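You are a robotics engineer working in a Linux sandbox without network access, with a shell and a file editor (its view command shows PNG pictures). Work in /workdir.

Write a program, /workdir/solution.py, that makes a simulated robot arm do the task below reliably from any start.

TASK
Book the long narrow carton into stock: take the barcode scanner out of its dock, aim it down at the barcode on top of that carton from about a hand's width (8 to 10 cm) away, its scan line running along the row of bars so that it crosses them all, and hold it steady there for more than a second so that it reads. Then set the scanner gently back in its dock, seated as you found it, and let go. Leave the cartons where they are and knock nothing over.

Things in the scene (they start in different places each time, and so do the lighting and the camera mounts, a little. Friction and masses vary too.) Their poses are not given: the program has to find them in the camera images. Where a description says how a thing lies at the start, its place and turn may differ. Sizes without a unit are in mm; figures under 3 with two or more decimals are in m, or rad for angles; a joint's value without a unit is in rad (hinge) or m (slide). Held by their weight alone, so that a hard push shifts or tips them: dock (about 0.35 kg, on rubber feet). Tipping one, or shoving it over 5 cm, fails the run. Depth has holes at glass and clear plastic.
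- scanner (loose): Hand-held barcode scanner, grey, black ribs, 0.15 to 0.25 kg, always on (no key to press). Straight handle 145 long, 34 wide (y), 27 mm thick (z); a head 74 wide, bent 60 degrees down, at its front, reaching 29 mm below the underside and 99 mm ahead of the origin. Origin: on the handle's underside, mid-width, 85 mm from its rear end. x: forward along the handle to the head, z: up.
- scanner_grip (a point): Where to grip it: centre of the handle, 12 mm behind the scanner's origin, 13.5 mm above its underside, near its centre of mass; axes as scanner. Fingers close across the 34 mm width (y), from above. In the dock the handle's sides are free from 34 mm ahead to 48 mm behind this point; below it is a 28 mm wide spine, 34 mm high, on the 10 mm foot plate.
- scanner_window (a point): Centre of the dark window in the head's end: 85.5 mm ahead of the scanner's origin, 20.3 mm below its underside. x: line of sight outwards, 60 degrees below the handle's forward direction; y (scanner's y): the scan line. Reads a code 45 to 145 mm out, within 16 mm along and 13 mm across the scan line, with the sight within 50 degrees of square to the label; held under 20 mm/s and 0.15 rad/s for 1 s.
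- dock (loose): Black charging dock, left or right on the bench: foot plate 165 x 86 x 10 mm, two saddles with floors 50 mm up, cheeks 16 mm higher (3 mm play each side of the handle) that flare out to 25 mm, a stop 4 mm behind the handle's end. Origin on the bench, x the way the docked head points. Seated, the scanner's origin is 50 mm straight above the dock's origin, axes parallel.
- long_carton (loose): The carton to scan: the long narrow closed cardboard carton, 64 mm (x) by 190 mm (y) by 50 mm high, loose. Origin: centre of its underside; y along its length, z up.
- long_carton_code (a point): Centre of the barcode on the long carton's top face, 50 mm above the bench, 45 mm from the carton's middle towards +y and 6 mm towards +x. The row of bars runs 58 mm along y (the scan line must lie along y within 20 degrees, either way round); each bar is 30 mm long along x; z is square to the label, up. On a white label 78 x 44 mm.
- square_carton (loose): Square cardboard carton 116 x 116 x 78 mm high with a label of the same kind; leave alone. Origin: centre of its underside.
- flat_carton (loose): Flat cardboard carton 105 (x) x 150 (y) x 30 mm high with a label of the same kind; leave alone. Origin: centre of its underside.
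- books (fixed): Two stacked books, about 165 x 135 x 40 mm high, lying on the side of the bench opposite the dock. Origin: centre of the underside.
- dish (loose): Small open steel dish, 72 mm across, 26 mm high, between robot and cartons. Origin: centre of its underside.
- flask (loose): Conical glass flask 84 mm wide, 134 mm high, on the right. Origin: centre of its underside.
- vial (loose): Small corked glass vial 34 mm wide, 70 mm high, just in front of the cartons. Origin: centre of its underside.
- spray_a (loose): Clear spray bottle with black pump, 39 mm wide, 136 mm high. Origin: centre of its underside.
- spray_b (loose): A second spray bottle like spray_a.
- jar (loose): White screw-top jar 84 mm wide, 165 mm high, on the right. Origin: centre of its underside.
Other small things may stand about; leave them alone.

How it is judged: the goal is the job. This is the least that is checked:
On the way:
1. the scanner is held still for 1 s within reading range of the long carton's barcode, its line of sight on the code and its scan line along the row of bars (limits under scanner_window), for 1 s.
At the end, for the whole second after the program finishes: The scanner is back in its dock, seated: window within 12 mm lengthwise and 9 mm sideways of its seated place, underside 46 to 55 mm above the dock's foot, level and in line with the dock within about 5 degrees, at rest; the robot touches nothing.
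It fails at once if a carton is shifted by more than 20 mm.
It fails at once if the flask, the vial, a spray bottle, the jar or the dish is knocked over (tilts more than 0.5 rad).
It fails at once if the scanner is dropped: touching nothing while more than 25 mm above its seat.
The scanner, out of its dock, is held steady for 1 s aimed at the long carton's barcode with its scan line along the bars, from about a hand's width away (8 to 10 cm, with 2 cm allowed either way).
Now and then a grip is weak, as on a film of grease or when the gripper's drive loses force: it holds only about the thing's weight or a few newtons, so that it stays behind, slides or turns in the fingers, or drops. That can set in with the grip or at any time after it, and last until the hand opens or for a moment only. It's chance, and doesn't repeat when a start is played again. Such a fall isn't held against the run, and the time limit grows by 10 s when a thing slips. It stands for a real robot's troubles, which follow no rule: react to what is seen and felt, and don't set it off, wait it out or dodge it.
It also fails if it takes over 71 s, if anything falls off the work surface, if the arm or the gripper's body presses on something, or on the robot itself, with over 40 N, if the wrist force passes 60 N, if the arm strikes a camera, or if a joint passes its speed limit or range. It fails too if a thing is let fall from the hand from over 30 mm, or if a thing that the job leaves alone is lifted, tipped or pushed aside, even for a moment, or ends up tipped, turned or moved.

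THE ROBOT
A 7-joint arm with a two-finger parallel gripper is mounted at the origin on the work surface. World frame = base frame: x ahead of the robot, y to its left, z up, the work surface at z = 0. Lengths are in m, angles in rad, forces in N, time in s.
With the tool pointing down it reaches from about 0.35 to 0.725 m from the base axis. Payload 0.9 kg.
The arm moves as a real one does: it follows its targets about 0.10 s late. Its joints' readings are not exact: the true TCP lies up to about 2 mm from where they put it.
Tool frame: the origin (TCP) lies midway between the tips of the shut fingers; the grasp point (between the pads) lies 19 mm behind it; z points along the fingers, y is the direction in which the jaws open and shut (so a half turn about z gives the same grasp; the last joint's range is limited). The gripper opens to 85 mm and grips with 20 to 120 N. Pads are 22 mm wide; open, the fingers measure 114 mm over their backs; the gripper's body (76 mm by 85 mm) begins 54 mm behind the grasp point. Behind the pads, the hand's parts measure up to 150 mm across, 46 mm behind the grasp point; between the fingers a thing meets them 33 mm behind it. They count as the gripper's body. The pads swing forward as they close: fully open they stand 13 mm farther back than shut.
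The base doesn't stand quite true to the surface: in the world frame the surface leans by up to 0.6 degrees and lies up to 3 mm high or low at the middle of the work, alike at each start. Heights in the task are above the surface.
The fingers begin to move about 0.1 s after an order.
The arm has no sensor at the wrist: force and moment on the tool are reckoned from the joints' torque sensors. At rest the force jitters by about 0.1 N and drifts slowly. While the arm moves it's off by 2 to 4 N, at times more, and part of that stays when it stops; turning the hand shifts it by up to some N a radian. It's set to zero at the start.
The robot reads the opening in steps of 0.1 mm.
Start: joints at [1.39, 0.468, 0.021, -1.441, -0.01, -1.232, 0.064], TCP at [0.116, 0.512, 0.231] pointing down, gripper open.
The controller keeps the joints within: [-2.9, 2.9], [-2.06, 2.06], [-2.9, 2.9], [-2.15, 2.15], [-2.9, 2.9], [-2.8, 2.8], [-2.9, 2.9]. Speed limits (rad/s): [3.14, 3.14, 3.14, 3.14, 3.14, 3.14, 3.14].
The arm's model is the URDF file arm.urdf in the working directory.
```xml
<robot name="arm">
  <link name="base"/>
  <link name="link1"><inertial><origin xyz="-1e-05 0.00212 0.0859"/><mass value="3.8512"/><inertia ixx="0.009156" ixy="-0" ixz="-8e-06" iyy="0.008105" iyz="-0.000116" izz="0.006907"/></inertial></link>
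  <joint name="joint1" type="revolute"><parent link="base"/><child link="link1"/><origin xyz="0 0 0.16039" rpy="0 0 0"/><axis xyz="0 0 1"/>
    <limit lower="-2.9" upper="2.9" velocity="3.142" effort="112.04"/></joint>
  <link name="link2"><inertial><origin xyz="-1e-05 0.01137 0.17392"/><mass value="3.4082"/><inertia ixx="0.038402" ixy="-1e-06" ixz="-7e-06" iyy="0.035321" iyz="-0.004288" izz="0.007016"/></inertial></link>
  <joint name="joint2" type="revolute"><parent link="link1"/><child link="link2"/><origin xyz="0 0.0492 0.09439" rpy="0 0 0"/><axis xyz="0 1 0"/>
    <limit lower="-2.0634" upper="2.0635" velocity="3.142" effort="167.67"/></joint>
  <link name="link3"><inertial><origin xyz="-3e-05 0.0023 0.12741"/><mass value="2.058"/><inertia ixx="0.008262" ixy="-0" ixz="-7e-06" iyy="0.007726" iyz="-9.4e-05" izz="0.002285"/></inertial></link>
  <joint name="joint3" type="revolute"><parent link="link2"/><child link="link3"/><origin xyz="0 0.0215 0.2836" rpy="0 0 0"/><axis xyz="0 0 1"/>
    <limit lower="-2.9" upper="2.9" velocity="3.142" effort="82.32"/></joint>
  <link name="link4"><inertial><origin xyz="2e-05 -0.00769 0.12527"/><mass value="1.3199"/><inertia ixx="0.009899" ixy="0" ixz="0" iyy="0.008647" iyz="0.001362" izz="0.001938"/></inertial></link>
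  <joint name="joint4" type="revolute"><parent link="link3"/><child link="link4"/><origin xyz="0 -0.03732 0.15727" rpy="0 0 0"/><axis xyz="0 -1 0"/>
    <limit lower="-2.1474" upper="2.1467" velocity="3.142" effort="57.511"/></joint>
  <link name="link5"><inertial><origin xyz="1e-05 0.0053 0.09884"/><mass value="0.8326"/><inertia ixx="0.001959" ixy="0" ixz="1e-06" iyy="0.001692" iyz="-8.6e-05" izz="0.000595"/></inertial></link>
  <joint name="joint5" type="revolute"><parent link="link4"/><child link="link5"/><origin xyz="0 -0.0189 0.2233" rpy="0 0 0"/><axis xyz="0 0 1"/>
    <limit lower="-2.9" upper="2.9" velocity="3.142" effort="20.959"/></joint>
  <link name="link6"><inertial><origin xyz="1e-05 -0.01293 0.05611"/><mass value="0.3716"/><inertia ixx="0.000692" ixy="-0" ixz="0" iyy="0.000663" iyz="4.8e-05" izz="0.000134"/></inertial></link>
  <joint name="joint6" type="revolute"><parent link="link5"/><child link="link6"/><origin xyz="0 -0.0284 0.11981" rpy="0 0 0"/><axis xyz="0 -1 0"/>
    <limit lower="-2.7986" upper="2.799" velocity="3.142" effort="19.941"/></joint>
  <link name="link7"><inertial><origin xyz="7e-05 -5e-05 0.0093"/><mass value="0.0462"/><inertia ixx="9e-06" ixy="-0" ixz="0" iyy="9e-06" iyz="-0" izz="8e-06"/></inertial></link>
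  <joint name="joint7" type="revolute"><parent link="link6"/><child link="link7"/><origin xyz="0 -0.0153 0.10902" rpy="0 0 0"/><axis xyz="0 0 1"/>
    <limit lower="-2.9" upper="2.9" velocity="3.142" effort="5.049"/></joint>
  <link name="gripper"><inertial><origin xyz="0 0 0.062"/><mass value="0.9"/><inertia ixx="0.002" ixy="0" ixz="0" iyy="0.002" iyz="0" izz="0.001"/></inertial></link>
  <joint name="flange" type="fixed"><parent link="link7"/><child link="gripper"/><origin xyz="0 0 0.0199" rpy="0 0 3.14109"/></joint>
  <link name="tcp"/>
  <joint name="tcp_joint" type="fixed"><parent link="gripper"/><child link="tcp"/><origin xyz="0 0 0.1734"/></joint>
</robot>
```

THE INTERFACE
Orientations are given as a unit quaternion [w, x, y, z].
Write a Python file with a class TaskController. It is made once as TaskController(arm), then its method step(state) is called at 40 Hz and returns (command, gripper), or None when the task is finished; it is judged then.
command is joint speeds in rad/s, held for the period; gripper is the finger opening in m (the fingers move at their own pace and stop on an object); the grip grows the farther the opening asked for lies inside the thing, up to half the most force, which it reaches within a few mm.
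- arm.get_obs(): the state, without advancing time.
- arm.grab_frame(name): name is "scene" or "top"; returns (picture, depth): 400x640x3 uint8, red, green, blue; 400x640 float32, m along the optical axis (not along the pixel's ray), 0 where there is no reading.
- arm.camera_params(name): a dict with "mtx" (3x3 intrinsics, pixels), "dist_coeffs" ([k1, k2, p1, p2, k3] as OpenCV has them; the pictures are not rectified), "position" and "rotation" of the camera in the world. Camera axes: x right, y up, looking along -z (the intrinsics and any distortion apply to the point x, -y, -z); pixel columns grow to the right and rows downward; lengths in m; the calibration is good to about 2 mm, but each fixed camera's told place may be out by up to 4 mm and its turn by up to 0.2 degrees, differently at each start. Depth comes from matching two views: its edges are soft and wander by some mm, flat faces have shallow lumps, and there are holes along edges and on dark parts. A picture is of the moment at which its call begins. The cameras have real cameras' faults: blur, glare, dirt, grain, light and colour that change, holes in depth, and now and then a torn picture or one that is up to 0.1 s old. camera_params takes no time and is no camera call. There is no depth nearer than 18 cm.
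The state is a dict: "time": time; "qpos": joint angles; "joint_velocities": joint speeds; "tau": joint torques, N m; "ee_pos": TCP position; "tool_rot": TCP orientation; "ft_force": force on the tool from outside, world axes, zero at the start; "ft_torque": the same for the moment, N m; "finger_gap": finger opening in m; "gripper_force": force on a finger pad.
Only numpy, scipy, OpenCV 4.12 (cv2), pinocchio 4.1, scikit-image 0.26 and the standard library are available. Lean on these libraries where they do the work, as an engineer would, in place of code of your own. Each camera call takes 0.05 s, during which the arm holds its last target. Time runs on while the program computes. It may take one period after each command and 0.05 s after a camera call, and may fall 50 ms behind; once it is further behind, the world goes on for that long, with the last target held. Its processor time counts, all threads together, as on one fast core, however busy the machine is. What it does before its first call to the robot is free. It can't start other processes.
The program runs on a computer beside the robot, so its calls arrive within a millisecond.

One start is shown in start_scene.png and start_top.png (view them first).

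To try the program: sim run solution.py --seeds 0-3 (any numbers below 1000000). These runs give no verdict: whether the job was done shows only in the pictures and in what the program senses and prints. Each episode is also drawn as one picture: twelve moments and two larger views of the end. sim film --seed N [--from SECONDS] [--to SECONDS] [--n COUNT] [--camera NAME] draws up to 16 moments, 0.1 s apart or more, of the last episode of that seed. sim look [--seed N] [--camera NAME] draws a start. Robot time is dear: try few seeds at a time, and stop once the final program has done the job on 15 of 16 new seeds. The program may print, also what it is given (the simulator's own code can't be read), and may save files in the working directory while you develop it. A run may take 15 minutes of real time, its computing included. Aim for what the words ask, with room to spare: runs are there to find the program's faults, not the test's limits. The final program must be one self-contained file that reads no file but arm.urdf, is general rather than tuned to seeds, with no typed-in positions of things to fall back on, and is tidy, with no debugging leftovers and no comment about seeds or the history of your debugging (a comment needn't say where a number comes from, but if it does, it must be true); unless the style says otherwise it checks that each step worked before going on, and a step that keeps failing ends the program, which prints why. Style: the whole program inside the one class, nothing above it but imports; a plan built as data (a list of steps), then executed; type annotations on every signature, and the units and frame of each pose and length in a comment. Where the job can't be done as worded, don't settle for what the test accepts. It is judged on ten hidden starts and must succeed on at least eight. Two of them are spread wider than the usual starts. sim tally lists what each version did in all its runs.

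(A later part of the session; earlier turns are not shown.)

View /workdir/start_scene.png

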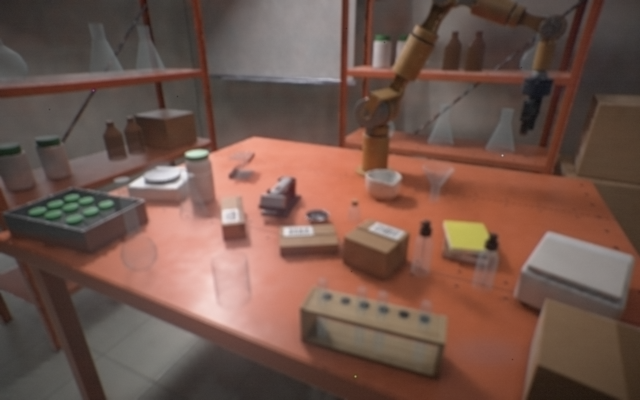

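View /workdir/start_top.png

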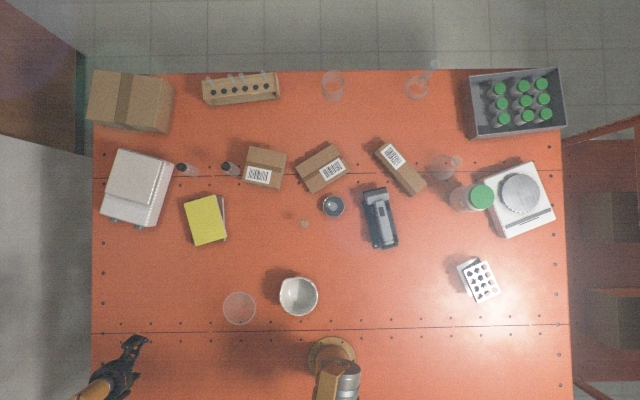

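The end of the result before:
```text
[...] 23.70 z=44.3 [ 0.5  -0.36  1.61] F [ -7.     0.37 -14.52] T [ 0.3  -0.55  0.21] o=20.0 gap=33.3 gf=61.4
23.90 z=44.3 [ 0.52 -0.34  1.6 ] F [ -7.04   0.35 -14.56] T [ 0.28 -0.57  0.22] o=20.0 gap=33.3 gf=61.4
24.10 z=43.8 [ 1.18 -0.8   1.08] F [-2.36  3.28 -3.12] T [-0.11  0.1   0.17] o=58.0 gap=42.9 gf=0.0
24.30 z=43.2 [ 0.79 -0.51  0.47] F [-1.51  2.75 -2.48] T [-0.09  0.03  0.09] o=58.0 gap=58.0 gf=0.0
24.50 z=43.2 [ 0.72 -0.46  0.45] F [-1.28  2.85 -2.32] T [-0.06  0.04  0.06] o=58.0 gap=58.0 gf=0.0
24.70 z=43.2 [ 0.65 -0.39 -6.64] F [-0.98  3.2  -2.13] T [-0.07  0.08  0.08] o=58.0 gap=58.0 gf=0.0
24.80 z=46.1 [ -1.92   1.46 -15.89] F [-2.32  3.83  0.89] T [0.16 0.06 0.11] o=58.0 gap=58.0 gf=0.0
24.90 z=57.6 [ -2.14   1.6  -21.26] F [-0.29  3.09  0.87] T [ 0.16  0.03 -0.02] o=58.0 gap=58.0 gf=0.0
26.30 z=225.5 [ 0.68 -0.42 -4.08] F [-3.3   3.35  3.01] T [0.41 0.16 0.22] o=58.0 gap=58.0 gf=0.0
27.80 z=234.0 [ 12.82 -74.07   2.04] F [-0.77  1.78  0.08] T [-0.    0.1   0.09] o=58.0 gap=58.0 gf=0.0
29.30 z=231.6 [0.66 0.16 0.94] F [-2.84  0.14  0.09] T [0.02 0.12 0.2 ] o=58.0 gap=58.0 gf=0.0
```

```bash
cd /workdir; rm logs/l*.pkl; cat > ih.py <<'E'
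from lib import *
import solution
np.set_printoptions(precision=1,suppress=True,linewidth=200)
D=load()
class Fake:
    def __init__(s,L,d): s.f=list(L['frames']); s.d=d; s.st=L['log'][0][0]
    def get_obs(s): return s.st
    def camera_params(s,n): return s.d[n+'_p']
    def grab_frame(s,n):
        a,s.last,f=s.f.pop(0); assert a==n; return f
rows=[];r2=[]
for f,di in zip(sorted(glob.glob('logs/s*.pkl')),(2,3,1)):
    L=pickle.load(open(f,'rb')); A=Fake(L,D[di]); c=solution.TaskController(A)
    for _ in c._survey(): pass
    tool=c.scanner@c._pose(c.GRIP)@c._pose((0,0,-.019),roll=np.pi); G=np.linalg.inv(tool)@c.scanner
    row=[];row2=[]
    for k in range(3):
        v=c._look(3); T=c._fk(A.last['qpos']); S=T@G
        for n in v:
            u=c._project(n,S[None,:3,3])[0][0].astype(int)
            crop=lambda im: cv2.resize(cv2.getRectSubPix(np.ascontiguousarray(im),(100,100),(float(u[0]),float(u[1]))),None,fx=3,fy=3)
            row.append(crop(v[n].picture[...,::-1]))
        im=np.full((400,600,3),255,np.uint8)
        a,b=np.meshgrid((np.arange(600)-300)/2000,(250-np.arange(400))/2000); im[abs(c._distance(c.SCANNER,np.stack([a,0*a,b],-1)))<.0004]=(0,200,0)
        for n,cl in (('top',(0,0,255)),('scene',(200,0,0))):
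            q=c._inward(S,c._cloud({n:v[n]})); q=q[(abs(q[:,1])<.05)&(abs(q[:,0])<.15)&(abs(q[:,2])<.13)]
            for p in q: cv2.circle(im,(int(300+2000*p[0]),int(250-2000*p[2])),1,cl,-1)
        row2.append(im)
        P=c._cloud(v); t=c._inward(T,P); P=P[~((abs(t[:,0])<.022)|((t[:,2]<-.045)&(abs(t[:,0])<.055)))]
        for fr in ('xyz','xyzY'):
            F=c._fit(P,c.SCANNER,S,fr); E=np.linalg.inv(S)@F
            print(k,fr,(c._inward(S,c._outward(F,c.GRIP))-c.GRIP)*1000,np.degrees(np.arcsin(-E[2,0])).round(1),(abs(c._distance(c.SCANNER,c._inward(F,P)))<.004).sum())
    rows.append(np.hstack(row)); r2.append(np.hstack(row2))
cv2.imwrite('pics/a.png',np.vstack(rows));cv2.imwrite('pics/b.png',np.vstack(r2))
E
python ih.py
```

View /workdir/pics/a.png

View /workdir/pics/b.png

```text
docked scanner 0.015169889881875809
long carton 0.009910402523911026
shifts [[5.4, -7.8, 0.0], [5.3, -7.1, 0.0]]
label [(np.float64(0.002), np.float64(0.066), array([ 0., -0.])), (np.float64(-0.317), np.float64(0.013), array([0., 0.]))]
0 xyz [-1.6  3.  -0.9] 0.0 1219
0 xyzY [-1.4  3.  -0.6] 0.3 1218
1 xyz [ 1.3 -1.7 -2.5] -0.0 762
1 xyzY [ 1.4 -1.7 -2.5] 0.0 762
2 xyz [-1.7  2.3 -0.5] -0.0 1217
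2 xyzY [-1.7  2.3 -0.6] -0.1 1217
docked scanner 0.01386780397461952
long carton 0.008130213996367644
shifts [[-5.6, -0.6, 0.0], [-4.6, 0.4, 0.0]]
label [(np.float64(-0.045), np.float64(0.067), array([ 0., -0.])), (np.float64(-0.38), np.float64(0.013), array([0., 0.]))]
0 xyz [-0.9  0.7 -0.8] 0.0 613
0 xyzY [-0.9  0.7 -0.8] -0.0 613
1 xyz [-0.2  2.9 -1. ] 0.0 655
1 xyzY [ 0.   2.7 -1. ] 0.3 651
2 xyz [-1.1  0.8 -0.9] -0.0 598
2 xyzY [-0.8  0.8 -0.7] 0.4 597
docked scanner 0.014787762392060786
long carton 0.00824089263074046
shifts [[-4.8, 1.1, 0.0], [-7.2, -0.7, 0.0]]
label [(np.float64(-0.061), np.float64(0.07), array([-0.,  0.])), (np.float64(-0.371), np.float64(0.017), array([0., 0.]))]
0 xyz [-1.8  3.5 -0.7] 0.0 528
0 xyzY [-2.6  3.4 -1.1] -1.0 538
1 xyz [ 6.1 -0.1  0.5] 0.0 570
1 xyzY [ 5.5 -0.1  0.7] -1.3 574
2 xyz [-1.1  3.1 -0.6] -0.0 523
2 xyzY [-1.6  3.1 -0.9] -0.7 523
```

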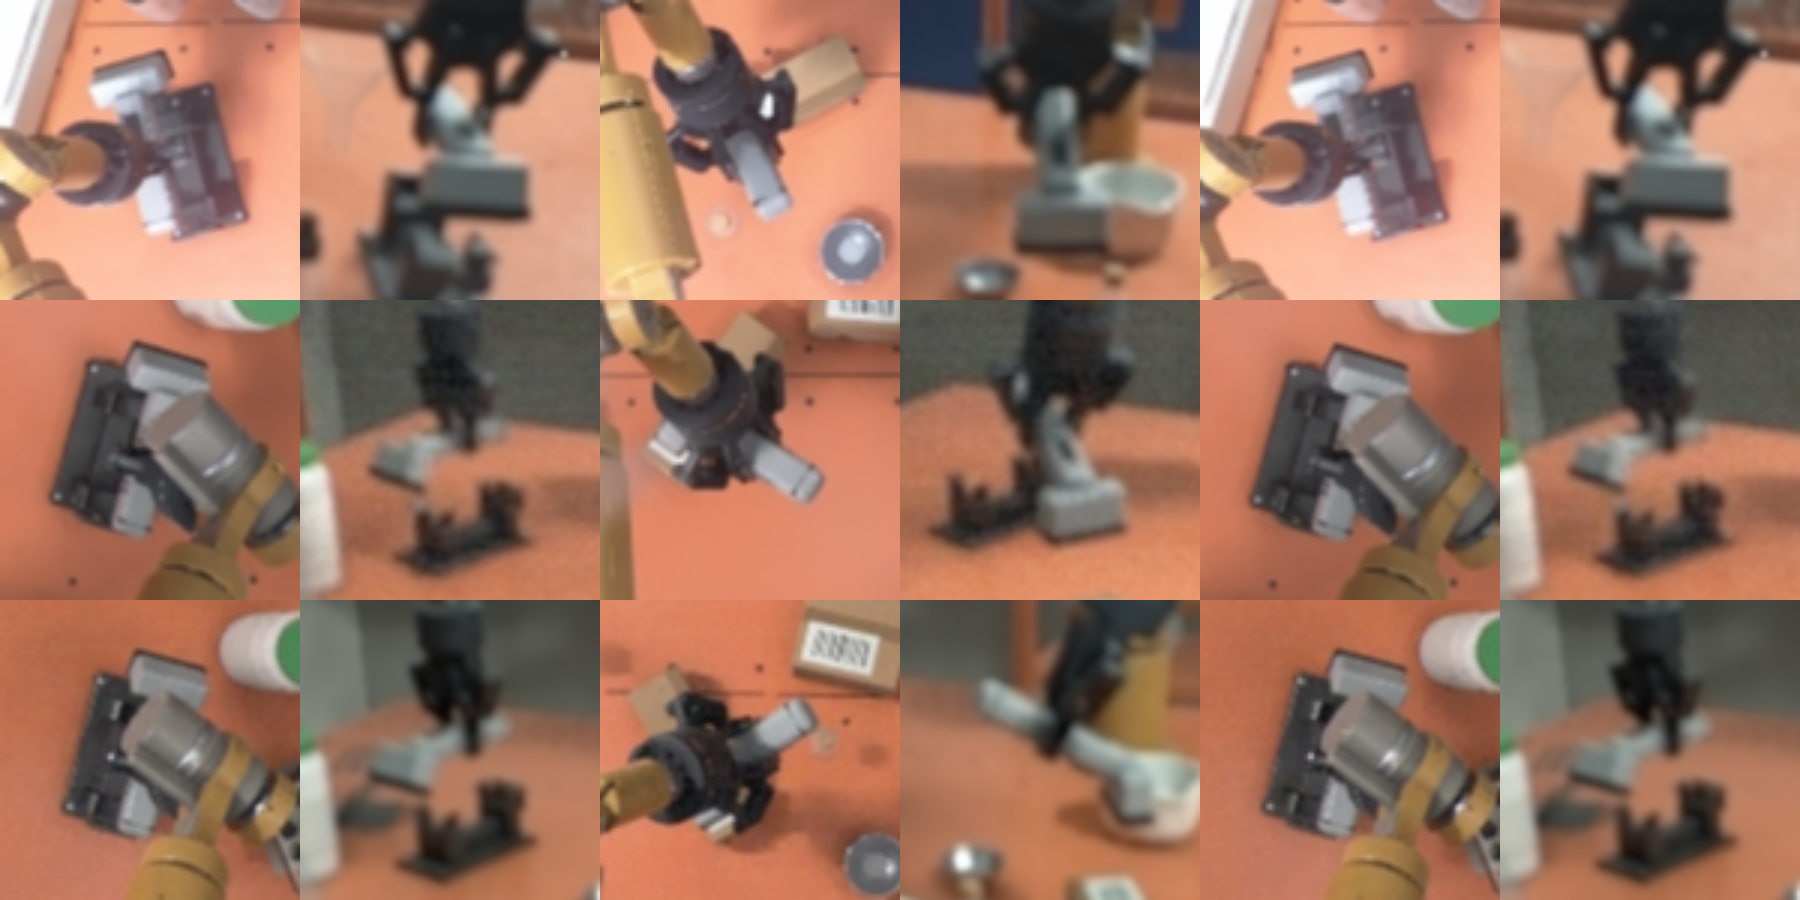

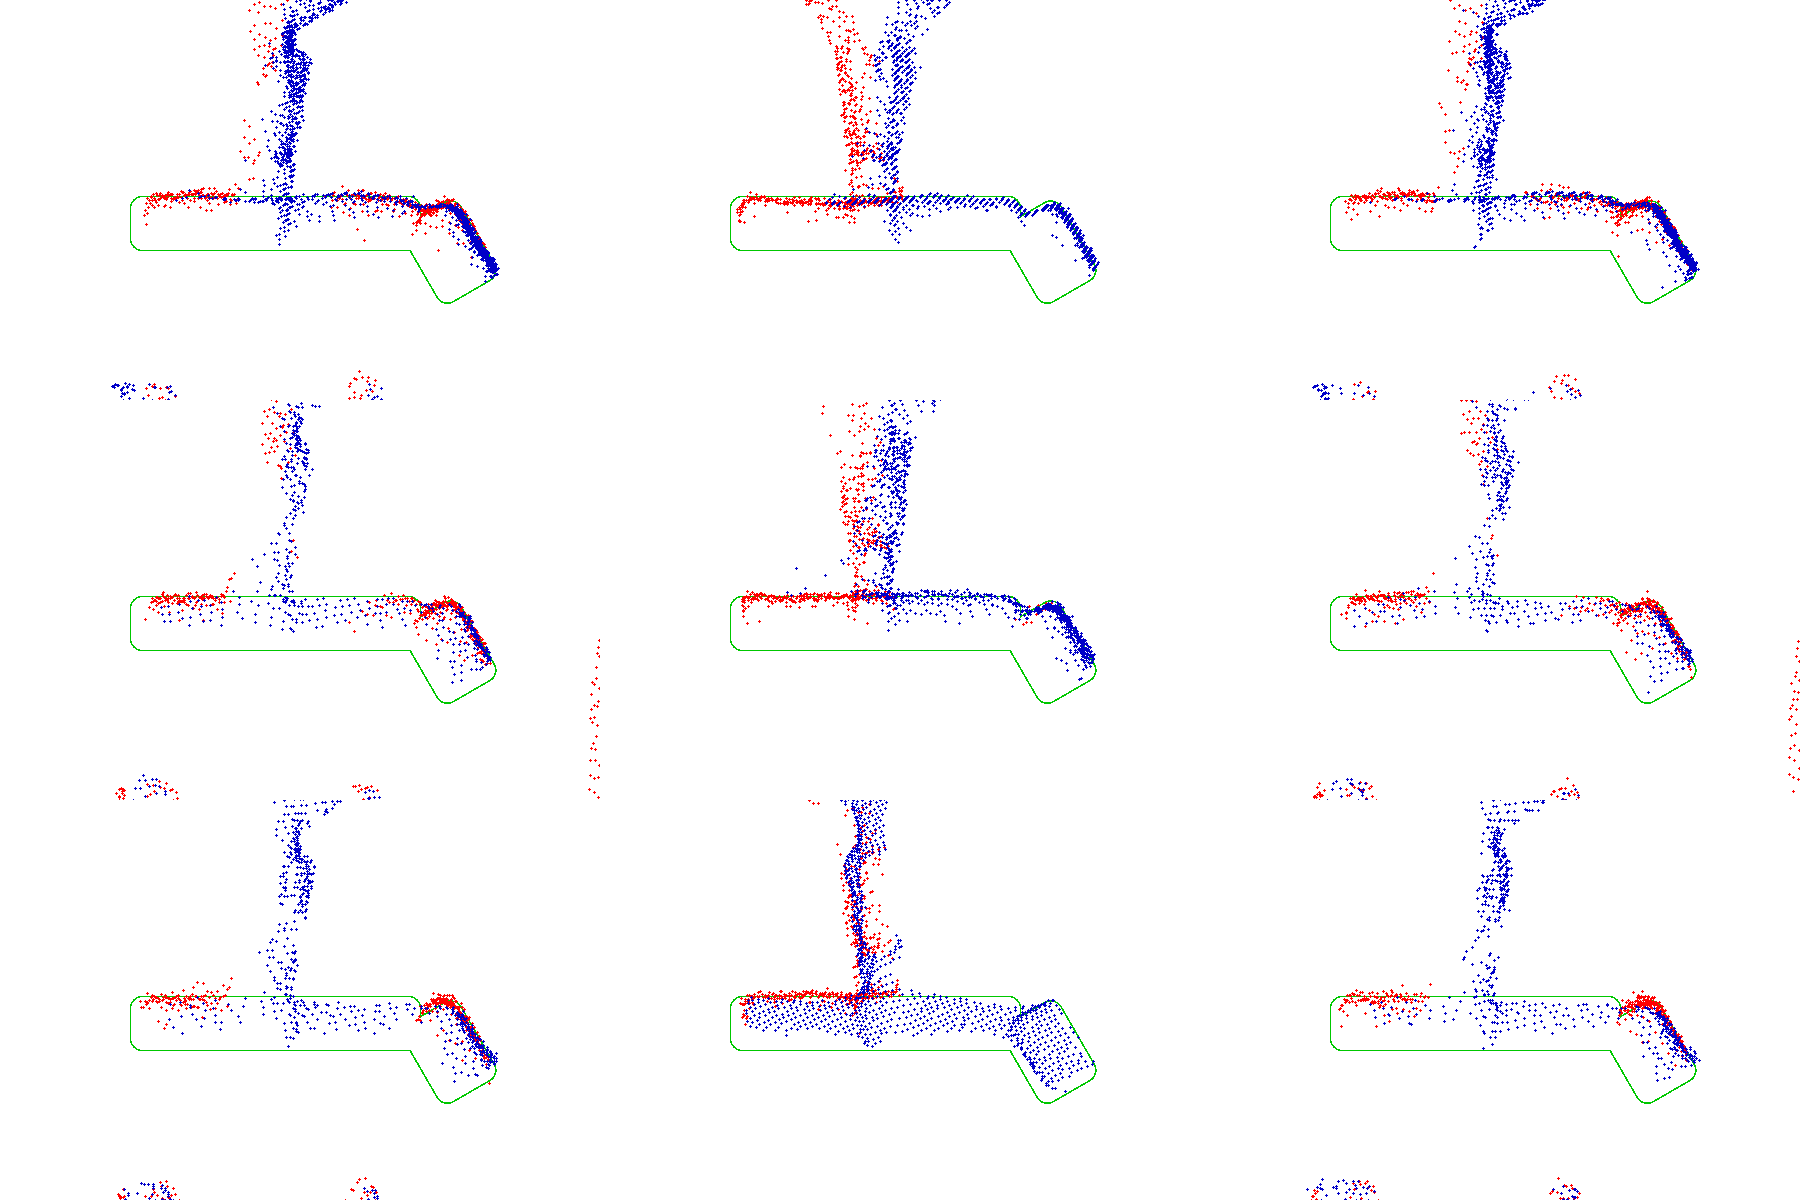

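```bash
cd /workdir; cat > edit1.py <<'E'
import re
s=open('solution.py').read()
def between(a,b,new):
    global s
    i=s.index(a); j=s.index(b,i) if b else len(s); s=s[:i]+new+s[j:]
s=s.replace("from scipy.spatial.transform","from scipy.spatial import cKDTree\nfrom scipy.spatial.transform")
between('    HAND = (','    GRIP =','''    HAND = (Box((0.0, 0.037, -0.026), (0.024, 0.015, 0.042)),   # tool frame: open fingers,
            Box((0.0, -0.037, -0.026), (0.024, 0.015, 0.042)),
            Box((0.0, 0.0, -0.080), (0.040, 0.144, 0.040)),     # their linkage
            Box((0.0, 0.0, -0.135), (0.078, 0.086, 0.124)))     # and the body

''')
between('    READ_TIME','    MAP_CORNER','''    READ_TIME = 1.5                            # s

    OPEN_GAP = 0.058      # m between the pads, to pass over the handle
    SHUT_GAP = 0.020      # m between the pads, asked for while gripping
    HOVER = 0.085         # m along world z, a lift that frees the scanner of the dock
    MARGIN = 0.025        # m, room sought between what moves and what stands on the bench
    MIN_ROOM = 0.005      # m, room below which a move is refused
    TALLEST = 0.200       # m, world z above which a point is taken for the robot
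    GLASS_HEIGHT = 0.140  # m, world z of the tallest glass, which gives no depth

''')
between('    MAX_TRIES','    # ------','''    MAX_TRIES = 4
    LAST_PICK = 64.0  # s, after which no time is left to pick the scanner up again

''')
between('        self.skews = {name: np.zeros((4, 3)) for name in self.CAMERAS}\n\n','        self.plan = [','''        # Per camera, a point p (m, world) as told is corrected by adding (p, 1) @ skew.
        self.skews = {name: np.zeros((4, 3)) for name in self.CAMERAS}

        self.backdrop: dict[str, np.ndarray] = {}  # m, each camera's depth without the scanner
        self.bench = np.zeros(3)                   # world z (m) of the bench = bench @ (x, y, 1)
        self.clutter = cKDTree(np.zeros((1, 3)))   # m, world; fills all things but dock and scanner
        self.code = np.eye(4)                      # barcode's pose: y along the row of bars, z up
        self.dock = np.eye(4)                      # dock's pose
        self.scanner = np.eye(4)                   # scanner's pose when last seen lying free
        self.grasp: Optional[np.ndarray] = None    # held scanner's pose in the tool frame
        self.dock_grasp: Optional[np.ndarray] = None  # the same, as taken from its seat
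        self.code_read = False

''')
between('        self.plan = [','        self.runner','''        self.plan = [
            self.Step("survey", self._survey, "survey"),
            self.Step("reach", self._reach, "find"),
            self.Step("grip", self._grip, "find"),
            self.Step("lift", self._lift, "carry back"),
            self.Step("aim", self._aim, "carry back"),
            self.Step("read", self._read, "aim"),
            self.Step("carry back", self._carry_back, "carry back"),
            self.Step("seat", self._seat, "carry back"),
            self.Step("find", self._find, "find"),
            self.Step("confirm", self._confirm, "reach"),
        ]
''')
s=s.replace('''                index = names.index(''','''                if self.grasp is None and self.state["time"] > self.LAST_PICK:
                    print("Giving up: no time is left for another try.")
                    return
                index = names.index(''')
between('    def _survey','    # ------------------------------------------------------------------ geometry','''    def _survey(self) -> Motion:
        """Finds the bench, the docked scanner, the barcode and the things to keep clear of."""
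        yield from self._wait(self.PERIOD)
        self.skews = {name: np.zeros((4, 3)) for name in self.CAMERAS}
        views = self._level(self._look(7))
        heights = self._height_map(views["top"])
        docked = self._docked_shape()
        dock = self._search(views, heights, docked, 2 * np.pi, "docked scanner")
        carton = self._search(views, heights, self.CARTON, np.pi, "long carton")
        dock = self._square_up(views["top"], dock)
        views = self._register(views, [(docked, dock), (self.CARTON, carton)])
        cloud = self._cloud(views)
        self.dock = self._fit(cloud, docked, dock, "xy")
        self.scanner = self._seated()
        self.code = self._find_code(views["top"], self._fit(cloud, self.CARTON, carton, "xyZ"))
        self.clutter = self._map_clutter(views)
        for name, view in views.items():
            self.backdrop[name] = np.where(self._by_dock(view.points), np.inf, view.depth)

    def _reach(self) -> Motion:
        """Brings the open fingers down on either side of the handle."""
        if self.scanner[2, 2] < 0.5 or abs(self.scanner[2, 1]) > 0.6:
            raise self.Failure("the scanner lies on its side or back")
        self.opening = self.OPEN_GAP
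        tool = self._roomiest(self._grip_poses(), "no room to grip the scanner")
        backed = tool @ self._pose((0, 0, -0.040))
        yield from self._travel(self._raised(backed, self.HOVER - 0.040))
        yield from self._slide(backed, 0.10)
        if (yield from self._feel(tool, 0.025, 8.0)):
            raise self.Failure("the fingers met something on the way down")
        yield from self._wait(0.3)

    def _grip(self) -> Motion:
        """Closes until one pad touches the handle, centres the hand on it and squeezes."""
        before = yield from self._mean_moment()
        while self.state["gripper_force"] < 0.15 and self.opening > self.HANDLE_WIDTH - 0.004:
            self.opening -= 0.020 * self.PERIOD
            yield np.zeros(7)
        self.opening = self.state["finger_gap"]
        offset = (self.opening - self.HANDLE_WIDTH) / 2  # m, of the handle along the tool's y
        moment = (yield from self._mean_moment()) - before
        print("touch", round(offset * 1000, 1), round(moment, 3))
        if offset > 0.001 and abs(moment) > 0.04:
            shift = self._pose((0, -np.sign(moment) * offset, 0))
            yield from self._slide(self._tool() @ shift, 0.03)
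        while self.opening > self.HANDLE_WIDTH - 0.004:
            self.opening -= 0.030 * self.PERIOD
            yield np.zeros(7)
        self.opening = self.SHUT_GAP
        yield from self._wait(0.4)
        gap, force = self.state["finger_gap"], self.state["gripper_force"]
        if abs(gap - self.HANDLE_WIDTH) > 0.004 or force < 30:
            raise self.Failure(f"no firm grip: {gap * 1000:.0f} mm, {force:.0f} N")
        self.grasp = np.linalg.inv(self._tool()) @ self.scanner
        self.dock_grasp = self.grasp if self._is_seated(self.scanner) else None

    def _lift(self) -> Motion:
        """Lifts the scanner clear and checks that it came along without slipping."""
        taken = self.grasp
        yield from self._slide(self._raised(self._tool(), self.HOVER), 0.09)
        yield from self._see_grasp()
        if self.dock_grasp is not None and self._slipped(taken, 0.005, 0.07):
            raise self.Failure("the scanner slips in the fingers")

    def _aim(self) -> Motion:
        """Points the scanner at the barcode, as squarely as reach and room allow."""
        if self.code_read:
            return
        turns = sorted((0.0, np.pi), key=lambda turn: abs(self._posture(self._reading_tool(0, turn))[6]))
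        stances = list(itertools.product(np.radians([30, 22, 15, 8, 0]), turns))
        tools = [self._reading_tool(*stance) for stance in stances]
        tool = self._roomiest(tools, "no room to aim at the barcode")
        stance = next(stance for stance, other in zip(stances, tools) if other is tool)
        print("stance", np.degrees(stance), round(self._room(tool[None]), 3))
        yield from self._travel(tool)
        for _ in range(2):
            yield from self._see_grasp()
            if self._aim_error() < 0.004:
                break
            yield from self._slide(self._reading_tool(*stance), 0.05)

    def _read(self) -> Motion:
        """Holds still, then checks that the scanner stayed on the barcode."""
        if self.code_read:
            return
        held = self.grasp
        yield from self._wait(self.READ_TIME)
        yield from self._see_grasp()
        if self._aim_error() > 0.008 or self._slipped(held, 0.006, 0.07):
            raise self.Failure("the scanner did not stay on the barcode")
        self.code_read = True

    def _carry_back(self) -> Motion:
        """Brings the scanner level over its seat and takes a fresh look at it and the dock."""
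        self._check_held()
        yield from self._travel(self._raised(self._seated() @ np.linalg.inv(self.grasp), self.HOVER))
        self._follow_dock((yield from self._see_grasp()))

    def _seat(self) -> Motion:
        """Lowers the scanner until it is felt to rest in the saddles, and lets go."""
        grasp, self.dock_grasp = self.dock_grasp, None
        lead = 0.0005  # m along the dock's x, away from the stop
        if grasp is None or self._slipped(grasp, 0.004, 0.045):
            grasp, lead = self.grasp, 0.002
        print("seat lead", lead)
        tool = self._seated() @ self._pose((lead, 0, 0)) @ np.linalg.inv(grasp)
        if self._apart(self._tool(), self._raised(tool, self.HOVER))[0] > 0.005:
            yield from self._slide(self._raised(tool, self.HOVER), 0.06)
        yield from self._slide(self._raised(tool, 0.032), 0.08)
        self._check_held()
        if not (yield from self._feel(self._raised(tool, 0.005), 0.016, 6.0)):
            yield from self._feel(self._raised(tool, -0.005), 0.006, 4.0)
        height = self._tool()[2, 3] - tool[2, 3]  # m above the seat
        print("seat height", round(height * 1000, 1))
        if height > 0.009:
            yield from self._slide(self._raised(tool, self.HOVER), 0.08)
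            raise self.Failure(f"the scanner caught {height * 1000:.0f} mm above its seat")
        yield from self._wait(0.2)
        yield from self._let_go()

    def _find(self) -> Motion:
        """Backs the empty hand off and finds the scanner: in its dock, or else anywhere."""
        yield from self._let_go()
        tool = self._tool()
        if tool[2, 3] < self.TALLEST:
            yield from self._slide(tool @ self._pose((0, 0, -0.040)), 0.08)
            yield from self._slide(self._raised(self._tool(), 0.080), 0.15)
        yield from self._wait(0.2)
        views = self._look(3)
        cloud = self._loose_cloud(views)
        cloud = cloud[np.linalg.norm(cloud - self._seated()[:3, 3], axis=1) < 0.11]
        found = self._locate(views, cloud, [self._seated()], "xyzXYZ")
        if found is None or not self._is_seated(found):
            yield from self._travel(self._fk(self.home))
            yield from self._wait(0.2)
            views = self._look(5)
            self._follow_dock(views)
            found = self._locate_anywhere(views)
        self.scanner = found

    def _confirm(self) -> Motion:
        """Checks that the job is complete."""
        yield from self._wait(self.PERIOD)
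        if not self._is_seated(self.scanner):
            raise self.Failure("the scanner is not seated in its dock")
        if not self.code_read:
            self.scanner = self._seated() @ self._pose(
                self._inward(self._seated(), self.scanner[:3, 3]) * (1, 1, 0))
            raise self.Failure("the barcode has not been read yet")

    # ------------------------------------------------------------------ handling the scanner

    def _grip_poses(self) -> list[np.ndarray]:
        """Tool poses across the handle, the best first: square to it and near its balance point."""
        pad_over_bench = 0.004  # m, least height of the TCP
        tools = []
        for lean, along in itertools.product(np.radians([0, 15, -15, 30, -30]), (0, -0.012, 0.012, -0.024)):
            centre = self.scanner @ self._pose(self.GRIP + (along, 0, 0), pitch=lean)
            pair = [centre @ self._pose(roll=np.pi, yaw=turn) @ self._pose((0, 0, self.PAD_SETBACK))
                    for turn in (0.0, np.pi)]
            tool = min(pair, key=lambda pose: abs(self._posture(pose)[6]))
            tools.append(self._raised(tool, max(0.0, pad_over_bench - self._above_bench(tool[:3, 3]))))
        return tools

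    def _reading_tool(self, tilt: float, turn: float) -> np.ndarray:
        """Tool pose for reading, the scanner nose down by tilt and turned about the code's z (rad)."""
        sight = self._pose(self.WINDOW, pitch=self.SIGHT_DIP) @ self._pose((self.READ_RANGE, 0, 0))
        aimed = self.code @ self._pose(pitch=self.SIGHT_DIP + tilt, yaw=turn)
        return aimed @ np.linalg.inv(self.grasp @ sight)

    def _aim_error(self) -> float:
        """Distance (m) from the barcode's centre to the point at reading range on the line of sight."""
        window = self._tool() @ self.grasp @ self._pose(self.WINDOW, pitch=self.SIGHT_DIP)
        print("aim", np.round(self._inward(window, self.code[:3, 3]) * 1000, 1))
        return float(np.linalg.norm(self._inward(window, self.code[:3, 3]) - (self.READ_RANGE, 0, 0)))

    def _check_held(self) -> None:
        if self.state["finger_gap"] < self.SHUT_GAP + 0.004:
            raise self.Lost("the scanner slipped out of the fingers")

    def _slipped(self, earlier: np.ndarray, shift: float, turn: float) -> bool:
        """Whether the scanner has moved between the pads by over shift (m) or turn (rad).

        earlier is its former pose in the tool frame.
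        """
        moved = self._outward(self.grasp, self.GRIP) - self._outward(earlier, self.GRIP)
        print("slip", np.round(moved * 1000, 1), round(np.degrees(self._apart(earlier, self.grasp)[1]), 1))
        return bool(np.hypot(moved[0], moved[2]) > shift or self._apart(earlier, self.grasp)[1] > turn)

    def _is_seated(self, scanner: np.ndarray) -> bool:
        """Whether a scanner pose lies in the dock's seat."""
        error = np.linalg.inv(self._seated()) @ scanner
        print("seated", np.round(error[:3, 3] * 1000, 1), np.round(np.degrees(pin.rpy.matrixToRpy(error[:3, :3])), 1))
        turns = np.abs(pin.rpy.matrixToRpy(error[:3, :3]))
        return bool(np.all(np.abs(error[:3, 3]) < (0.009, 0.006, 0.004))
                    and np.all(turns < np.radians([7, 3, 4.5])))

    def _see_grasp(self) -> Motion:
        """Measures how the scanner lies in the hand, and returns the views taken."""
        yield from self._wait(0.25)
        self._check_held()
        views = self._look(3)
        tool = self._tool()
        cloud = self._loose_cloud(views)
        local = self._inward(tool, cloud) + (0, 0, self.PAD_SETBACK)  # m, about the grasp point
        cloud = cloud[(np.linalg.norm(local, axis=1) < 0.15) & (np.abs(local[:, 1]) < 0.05)]
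        pivot = self._pose(self.GRIP)
        guesses = [tool @ self.grasp @ pivot @ self._pose((along, 0, 0), pitch=pitch) @ np.linalg.inv(pivot)
                   for along in (0.0, 0.025, -0.025) for pitch in np.radians([0, 20, -20, 45, -45, 70, -70])]
        found = self._locate(views, cloud, guesses, "xyzY")
        yield from self._wait(self.PERIOD)
        self._check_held()
        if found is None:
            raise self.Failure("cannot make out the scanner in the hand")
        self.grasp = np.linalg.inv(tool) @ found
        return views

    def _let_go(self) -> Motion:
        """Eases the grip, then opens."""
        self.grasp = None
        self.opening = max(self.opening, self.state["finger_gap"] - 0.003)
        while self.opening < self.OPEN_GAP:
            speed = 0.020 if self.opening < self.HANDLE_WIDTH + 0.003 else 0.100  # m/s
            self.opening = min(self.OPEN_GAP, self.opening + speed * self.PERIOD)
            yield np.zeros(7)
        yield from self._wait(0.15)

''')
between('    def _reading_pose','    # ------------------------------------------------------------------ cameras','''    @staticmethod
    def _apart(first: np.ndarray, second: np.ndarray) -> tuple[float, float]:
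        """Distance (m) and angle (rad) between two poses in one frame."""
        turn = pin.log3(first[:3, :3].T @ second[:3, :3])
        return float(np.linalg.norm(first[:3, 3] - second[:3, 3])), float(np.linalg.norm(turn))

''')
between('    def _cloud','    # ------------------------------------------------------------------ finding','''    def _cloud(self, views: dict[str, View], new_only: bool = False) -> np.ndarray:
        """Points (m, world) off the bench, without those smeared across a jump in depth."""
        parts = []
        for name, view in views.items():
            keep = np.hypot(*np.gradient(view.depth)) < 0.014  # m per pixel
            keep &= self._above_bench(view.points) > 0.006
            if new_only:
                keep &= ~(view.depth > self.backdrop[name] - 0.008)
            parts.append(view.points[keep])
        return np.vstack(parts)

    def _loose_cloud(self, views: dict[str, View]) -> np.ndarray:
        """Points (m, world) that belong to neither the surveyed things, the dock nor the hand."""
        cloud = self._cloud(views, new_only=True)
        cloud = cloud[(cloud[:, 2] < 0.4) & (np.hypot(*cloud[:, :2].T) < 1.0)]
        x, y, z = self._inward(self._tool(), cloud).T
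        hand = (z < 0.010) & (np.abs(y) < 0.09) & (np.abs(x) < np.where(z < -0.075, 0.055, 0.026))
        return cloud[~hand & (self._distance(self.DOCK, self._inward(self.dock, cloud)) > 0.005)]

    def _seen_through(self, views: dict[str, View], points: np.ndarray) -> np.ndarray:
        """Which of the points (m, world) lie in space that a camera sees to be empty."""
        empty = np.zeros(len(points), bool)
        for name, view in views.items():
            pixels, depths = self._project(name, points)
            columns, rows = np.rint(np.clip(pixels, 0, (639, 399))).astype(int).T
            nearest = cv2.erode(np.nan_to_num(view.depth), np.ones((3, 3), np.uint8))
            empty |= nearest[rows, columns] > depths + 0.012
        return empty

''')
between('    def _cells','    def _search','''    def _height_map(self, view: View) -> np.ndarray:
        """Height (m) above the bench per map cell; unseen cells count as bare."""
        points = view.points[np.isfinite(view.depth)]
        cells = np.rint((points[:, :2] - self.MAP_CORNER) / self.MAP_CELL).astype(int)
        inside = np.all((cells >= 0) & (cells < self.MAP_SHAPE), axis=1)
        heights = np.zeros(self.MAP_SHAPE, np.float32)
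        np.maximum.at(heights, tuple(cells[inside].T), self._above_bench(points[inside]).astype(np.float32))
        return ndimage.grey_closing(heights, size=2)

    def _by_dock(self, points: np.ndarray) -> np.ndarray:
        """Which of the points (m, world) could stem from the dock or the seated scanner."""
        outline = (self.Box((0.002, 0.0, 0.030), (0.226, 0.116, 0.114), 0.0, 0.010),)  # dock frame
        return self._distance(outline, self._inward(self.dock, points)) < 0

    def _map_clutter(self, views: dict[str, View]) -> cKDTree:
        """Points (m, world) filling the things on the bench, with glass wherever it could be."""
        top = views["top"]
        robot = ndimage.binary_dilation(top.points[..., 2] > self.TALLEST, iterations=5)
        solid = top.points[(self._above_bench(top.points) > 0.012) & ~robot & ~self._by_dock(top.points)]
        rays = self.rays["top"][ndimage.binary_opening(np.isnan(top.depth) & ~robot)]
        eye = np.asarray(self.lenses["top"]["position"])
        levels = np.arange(self.GLASS_HEIGHT, 0, -0.007)  # m, world z
        glass = (eye + rays * ((levels[:, None] - eye[2]) / rays[:, 2])[..., None]).reshape(-1, 3)
        filled = (solid - np.outer(np.arange(0, self.TALLEST, 0.007), (0, 0, 1))[:, None]).reshape(-1, 3)
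        glass, filled = (points[(points[:, 2] > 0.01) & (np.hypot(*points[:, :2].T) < 0.95)]
                         for points in (glass, filled))
        if len(glass):
            glass = glass[~self._seen_through({"scene": views["scene"]}, glass)]
        return cKDTree(np.vstack([filled, glass]), balanced_tree=False)

''')
s=s.replace('''    def _search(self, heights: np.ndarray, shape: Sequence[Box], span: float,
                label: str) -> np.ndarray:
        """Rough pose of a shape standing on the bench, tried at every yaw up to span (rad)."""''','''    def _search(self, views: dict[str, View], heights: np.ndarray, shape: Sequence[Box],
                span: float, label: str) -> np.ndarray:
        """Pose of a shape standing on the bench, sought at every yaw up to span (rad)."""''')
between('        print(label, np.sqrt','    def _fit','''        pose = self._fit(self._cloud({"top": views["top"]}), shape, best[1], "xyZ")
        through = self._seen_through({"top": views["top"]}, self._outward(pose, self._skin(shape))).mean()
        print(label, round(np.sqrt(best[0]), 4), round(through, 3))
        if np.sqrt(best[0]) > 0.022 or through > 0.1:
            raise self.Failure(f"nothing on the bench looks like the {label}")
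        return pose

    def _patch(self, view: View, pose: np.ndarray, half: int) -> np.ndarray:
        """Top picture of a pose's xy plane: 1 mm per pixel, rows along x, half pixels each way."""
        offsets = np.arange(-half, half + 1) * 0.001  # m, in the pose's frame
        grid = np.stack(np.meshgrid(offsets, offsets, [0.0], indexing="ij"), -1)[:, :, 0]
        pixels, _ = self._project("top", self._outward(pose, grid))
        return cv2.remap(view.picture, pixels, None, cv2.INTER_CUBIC).astype(np.float32)

    def _square_up(self, view: View, dock: np.ndarray) -> np.ndarray:
        """The dock's pose turned to lie along the handle's edges, which are sharper in colour."""
        half = 60
        back = dock @ self._pose(self.GRIP + (0, 0, self.SEAT_HEIGHT + self.GRIP[2]))
        grey = self._patch(view, back, half)[..., 2]

        def sharpness(yaw: float) -> float:
            turn = cv2.getRotationMatrix2D((half, half), -np.degrees(yaw), 1.0)
            profile = cv2.warpAffine(grey, turn, grey.shape)[4:-4, half - 30:half + 31].mean(0)
            return float(np.sum(np.diff(profile) ** 2))

        return dock @ self._pose(yaw=max(np.radians(np.arange(-4, 4.1, 0.25)), key=sharpness))

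''')
between('        half = 70','        inner =','        half = 70  # pixels of 1 mm\n')
between('            pixels, _ = self._project("top", self._outward(nominal','            warmth','            patch = self._patch(view, nominal, half)\n')
s=s.replace('''            pose = self._fit(top, shape, rough, "xyZ")''','''            pose = self._fit(top, shape, rough, "xy")''')
between('    # ------------------------------------------------------------------ moving','    def _fk','''    def _locate(self, views: dict[str, View], cloud: np.ndarray, guesses: Sequence[np.ndarray],
                free: str) -> Optional[np.ndarray]:
        """The scanner pose that best explains the points (m, world), or None if none does."""
        if len(cloud) < 80:
            return None
        cloud = cloud[::len(cloud) // 600 + 1]
        best_score, best = 0.4, None
        for guess in guesses:
            pose = self._fit(cloud, self.SCANNER, guess, free, (0.030, 0.012, 0.006))
            explained = np.abs(self._distance(self.SCANNER, self._inward(pose, cloud))) < 0.005
            through = self._seen_through(views, self._outward(pose, self.scanner_skin))
            score = explained.mean() - 3 * through.mean()
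            print("locate", len(cloud), round(explained.mean(), 2), round(through.mean(), 3))
            if score > best_score:
                best_score, best = score, pose
            if score > 0.85:
                break
        return best

    def _locate_anywhere(self, views: dict[str, View]) -> np.ndarray:
        """The pose of the scanner lying any way up, sought in the largest heaps of new points."""
        cloud = self._loose_cloud(views)
        cloud = cloud[(cloud[:, 2] < self.TALLEST) & (np.hypot(*cloud[:, :2].T) > 0.15)]
        for _ in range(3):
            if len(cloud) < 80:
                break
            tree = cKDTree(cloud)
            centre = cloud[tree.query_ball_point(cloud, 0.03, return_length=True).argmax()]
            for radius in (0.12, 0.11, 0.11):  # m
                near = np.linalg.norm(cloud - centre, axis=1) < radius
                centre = cloud[near].mean(0)
            heap, cloud = cloud[near], cloud[~near]
            axis = np.linalg.svd(heap - centre, full_matrices=False)[2][0]
            middle = centre + axis * np.mean(np.percentile((heap - centre) @ axis, (2, 98))) - (0, 0, 0.010)
            guesses = [self._pose(middle, roll, -np.arcsin(x[2]), np.arctan2(x[1], x[0]))
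                       @ self._pose((-0.007, 0, -0.010))
                       for roll in np.radians([0, 90, -90, 180]) for x in (axis, -axis)]
            found = self._locate(views, heap, guesses, "xyzXYZ")
            if found is not None:
                return found
        raise self.Failure("the scanner is nowhere to be seen")

    def _follow_dock(self, views: dict[str, View]) -> None:
        """Takes up the dock's new pose if it has been pushed."""
        cloud = self._cloud(views)
        cloud = cloud[self._above_bench(cloud) < self.SEAT_HEIGHT + 0.022]
        dock = self._fit(cloud, self.DOCK, self.dock, "xyZ", (0.020, 0.010, 0.005))
        shift, turn = self._apart(dock, self.dock)
        print("dock", np.round(self._inward(self.dock, dock[:3, 3]) * 1000, 1), round(np.degrees(turn), 1))
        if shift > 0.005 or turn > 0.06:
            self.dock = dock

    # ------------------------------------------------------------------ moving

    def _tool(self) -> np.ndarray:
        """The tool's pose as last commanded."""
        return self._fk(self.joints)

''')
s=s.replace("-tool[1, 1]) * 1.0","-tool[1, 1])")
between('    def _follow(',None,'''    def _room(self, tools: np.ndarray) -> float:
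        """Least room (m, at most MARGIN) round the hand and its load over a stack of tool poses."""
        skin = self.hand_skin
        if self.grasp is not None:
            skin = np.vstack([skin, self._outward(self.grasp, self.scanner_skin)])
        points = np.vstack([self._outward(tool, skin) for tool in tools])
        points = points[points[:, 2] < self.TALLEST + self.MARGIN]
        to_clutter, _ = self.clutter.query(points, distance_upper_bound=self.MARGIN)
        by_dock = self._inward(self.dock, points[np.linalg.norm(points - self.dock[:3, 3], axis=1) < 0.15])
        to_dock = self._distance(self.DOCK, by_dock) + 0.012  # its pose is the best known
        return float(min(to_clutter.min(initial=self.MARGIN), to_dock.min(initial=self.MARGIN)))

    def _roomiest(self, tools: Sequence[np.ndarray], complaint: str) -> np.ndarray:
        """The first of the tool poses within reach that has ample room, or else the roomiest."""
        best_room, best = self.MIN_ROOM, None
        for tool in tools:
            try:
                self._line(self._ik(tool, self._posture(tool)), self._raised(tool, 0.04))
            except self.Failure:
                continue
            room = self._room(np.array([self._raised(tool, lift) for lift in (0.0, 0.02, 0.04)]))
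            if room > 0.6 * self.MARGIN:
                return tool
            if room > best_room + 0.001:
                best_room, best = room, tool
        if best is None:
            raise self.Failure(complaint)
        return best

    def _follow(self, route: np.ndarray, duration: float) -> Motion:
        """Runs along a route from rest to rest, taking at least duration (s)."""
        steps = np.arange(len(route))
        travel = np.abs(np.diff(route, axis=0)).max() * steps[-1]  # rad
        count = int(np.ceil(max(duration, 0.4 + travel / 1.0) / self.PERIOD))
        for time in np.arange(1, count + 1) / count:
            place = (10 * time ** 3 - 15 * time ** 4 + 6 * time ** 5) * steps[-1]
            target = np.array([np.interp(place, steps, angles) for angles in route.T])
            yield (target - self.joints) / self.PERIOD

    def _wait(self, duration: float) -> Motion:
        for _ in range(round(duration / self.PERIOD)):
            yield np.zeros(7)

    def _mean_moment(self) -> Motion:
        """Holds still briefly and returns the mean moment (N m) about the tool's x."""
        moments = []
        for _ in range(4):
            moments.append(self.state["ft_torque"] @ self._tool()[:3, 0])
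            yield np.zeros(7)
        return float(np.mean(moments))

    def _slide(self, tool: np.ndarray, speed: float) -> Motion:
        """Moves the tool straight to a pose, at a mean speed below speed (m/s)."""
        length, turn = self._apart(self._tool(), tool)
        if length > 0.0005 or turn > 0.005:
            yield from self._follow(self._line(self.joints, tool), 0.3 + length / speed)

    def _feel(self, tool: np.ndarray, speed: float, limit: float) -> Motion:
        """Creeps straight to a tool pose at speed (m/s); returns whether it met something.

        It stops where the force against the motion has risen by limit (N) over its recent level.
        """
        start = self._tool()
        shift = tool[:3, 3] - start[:3, 3]
        heading = shift / np.linalg.norm(shift)
        count = int(np.ceil(np.linalg.norm(shift) / speed / self.PERIOD))
        forces = []
        for tick in range(1, count + 6):
            forces.append(-self.state["ft_force"] @ heading)
            if forces[-1] - np.median(forces[-40:]) > limit:
                lag = (self._tool()[:3, 3] - self.state["ee_pos"]) @ heading  # m
                back = self._pose(-heading * max(0.0, lag - 0.0004)) @ self._tool()
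                yield (self._ik(back, self.joints) - self.joints) / self.PERIOD
                return True
            target = self._pose(shift * min(1.0, tick / count)) @ start
            yield (self._ik(target, self.joints) - self.joints) / self.PERIOD
        return False

    def _travel(self, tool: np.ndarray) -> Motion:
        """Goes up, across and down to a tool pose, at the lowest level that leaves room."""
        start = self._tool()
        wanted = min(self._room(np.array([start, tool])), self.MARGIN) - 0.002
        options = []
        for level in np.arange(min(start[2, 3], tool[2, 3]), 0.32, 0.03):  # m, world z of the TCP
            over_start, over_goal = (self._raised(pose, max(0.0, level - pose[2, 3])) for pose in (start, tool))
            try:
                swing = np.linspace(self._line(self.joints, over_start)[-1],
                                    self._ik(over_goal, self._posture(tool)), 50)
            except self.Failure:
                continue
            room = self._room(np.array([self._fk(joints) for joints in swing]))
            options.append((room, over_start, swing))
            if room >= wanted:
                break
        room, over_start, swing = max(options, key=lambda option: option[0], default=(0.0, start, None))
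        print("travel", round(room, 3), round(over_start[2, 3], 3))
        if room < min(self.MIN_ROOM, wanted) or swing is None:
            raise self.Failure("there is no clear way")
        yield from self._slide(over_start, 0.15)
        travel = np.abs(swing[-1] - swing[0]).max()  # rad
        if travel > 0.002:
            yield from self._follow(swing, min(0.8, 0.4 + 4 * travel) + travel / 1.0)
        yield from self._slide(tool, 0.15)
''')
open('solution.py','w').write(s)
E
python edit1.py; sed -i 's/c.first_views\[.top.\].picture/pic/; s/    col_=\[\]/    col_=[]; pic=c._look(7)["top"].picture/; s/; maps.append.*//; s/; cv2.imwrite(.pics\/b.png.*//' off.py; sed -i 's/^    col_=\[\];/    print(c.clutter.n, [round(c._room(t[None]),3) for t in c._grip_poses()[:4]]); col_=[];/' off.py; OMP_NUM_THREADS=1 python off.py
```

View /workdir/pics/a.png

```text
docked scanner 0.0161 0.017
long carton 0.0085 0.041
shifts [[-4.2, 1.1, 0.0], [-5.0, 3.8, 0.0]]
label [(np.float32(-0.062), np.float32(0.071), array([0.004, 0.001])), (np.float32(-0.426), np.float32(0.015), array([0.001, 0.008]))]
t 1.988938029 [4.33337218e-01 3.14432549e-01 1.76407134e-04] 2.9984285545357974 [ 0.53610987 -0.0753025   0.05187013] 

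186358 [0.025, 0.025, 0.022, 0.024]
docked scanner 0.0143 0.011
long carton 0.0084 0.063
shifts [[-4.9, 2.1, 0.0], [-7.0, 7.7, 0.0]]
label [(np.float32(-0.055), np.float32(0.072), array([ 0.004, -0.003])), (np.float32(-0.374), np.float32(0.017), array([0.005, 0.008]))]
t 1.657234618 [ 0.3480848  -0.28037097 -0.00071224] -14.50916082270767 [0.50475982 0.15114347 0.05007484] 

165635 [0.025, 0.025, 0.022, 0.024]
docked scanner 0.0145 0.015
long carton 0.0101 0.012
shifts [[5.3, -7.5, 0.0], [4.1, -6.1, 0.0]]
label [(np.float32(0.007), np.float32(0.067), array([0.002, 0.002])), (np.float32(-0.317), np.float32(0.017), array([0.008, 0.008]))]
t 1.5644464759999996 [ 0.46818244  0.39152954 -0.00066754] 15.882663868162359 [0.57388204 0.13115912 0.0494143 ] 

174794 [0.025, 0.025, 0.022, 0.024]
docked scanner 0.0141 0.02
long carton 0.008 0.063
shifts [[-5.9, -0.9, 0.0], [-13.5, -2.8, 0.0]]
label [(np.float32(-0.038), np.float32(0.068), array([0.   , 0.001])), (np.float32(-0.372), np.float32(0.015), array([0.007, 0.008]))]
t 1.6413486190000004 [ 0.29268195 -0.34318081  0.00273855] -17.368539060373998 [ 0.55633768 -0.05757127  0.05346306] 

183415 [0.025, 0.025, 0.022, 0.024]
docked scanner 0.0138 0.02
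long carton 0.009 0.029
shifts [[1.7, -1.7, 0.0], [-0.1, 1.5, 0.0]]
label [(np.float32(-0.058), np.float32(0.064), array([-0.001, -0.002])), (np.float32(-0.398), np.float32(0.013), array([0.005, 0.008]))]
t 1.4312324709999995 [ 0.42188403 -0.19704065  0.00208158] -14.788868257499992 [ 0.65450132 -0.18237081  0.05244859] 

181130 [0.025, 0.025, 0.022, 0.024]
docked scanner 0.0163 0.008
long carton 0.0101 0.007
shifts [[3.4, 0.1, 0.0], [1.3, 1.7, 0.0]]
label [(np.float32(-0.078), np.float32(0.063), array([0.002, 0.001])), (np.float32(-0.379), np.float32(0.011), array([0.008, 0.008]))]
t 1.353538897 [ 0.37711399 -0.30671332 -0.00141681] -4.386539177583379 [0.6728193  0.20423814 0.04929939] 

167202 [0.025, 0.025, 0.022, 0.024]
docked scanner 0.0142 0.016
long carton 0.009 0.022
shifts [[1.5, -4.6, 0.0], [2.8, -3.4, 0.0]]
label [(np.float32(0.05), np.float32(0.065), array([0.003, 0.   ])), (np.float32(-0.277), np.float32(0.009), array([0.008, 0.008]))]
t 1.3419113720000002 [3.92481686e-01 2.33662456e-01 2.90359122e-04] -6.694858144198361 [ 0.67294384 -0.24574676  0.0516352 ] 

161180 [0.025, 0.025, 0.022, 0.024]
docked scanner 0.0158 0.019
long carton 0.0093 0.043
shifts [[-1.4, 4.6, 0.0], [-4.2, 9.0, 0.0]]
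label [(np.float32(-0.044), np.float32(0.07), array([0.001, 0.   ])), (np.float32(-0.372), np.float32(0.016), array([0.004, 0.008]))]
t 1.4757969810000002 [0.46122516 0.30298347 0.00182186] -9.147648290314756 [0.62662356 0.04585864 0.05300936] 

192175 [0.025, 0.025, 0.022, 0.024]
```

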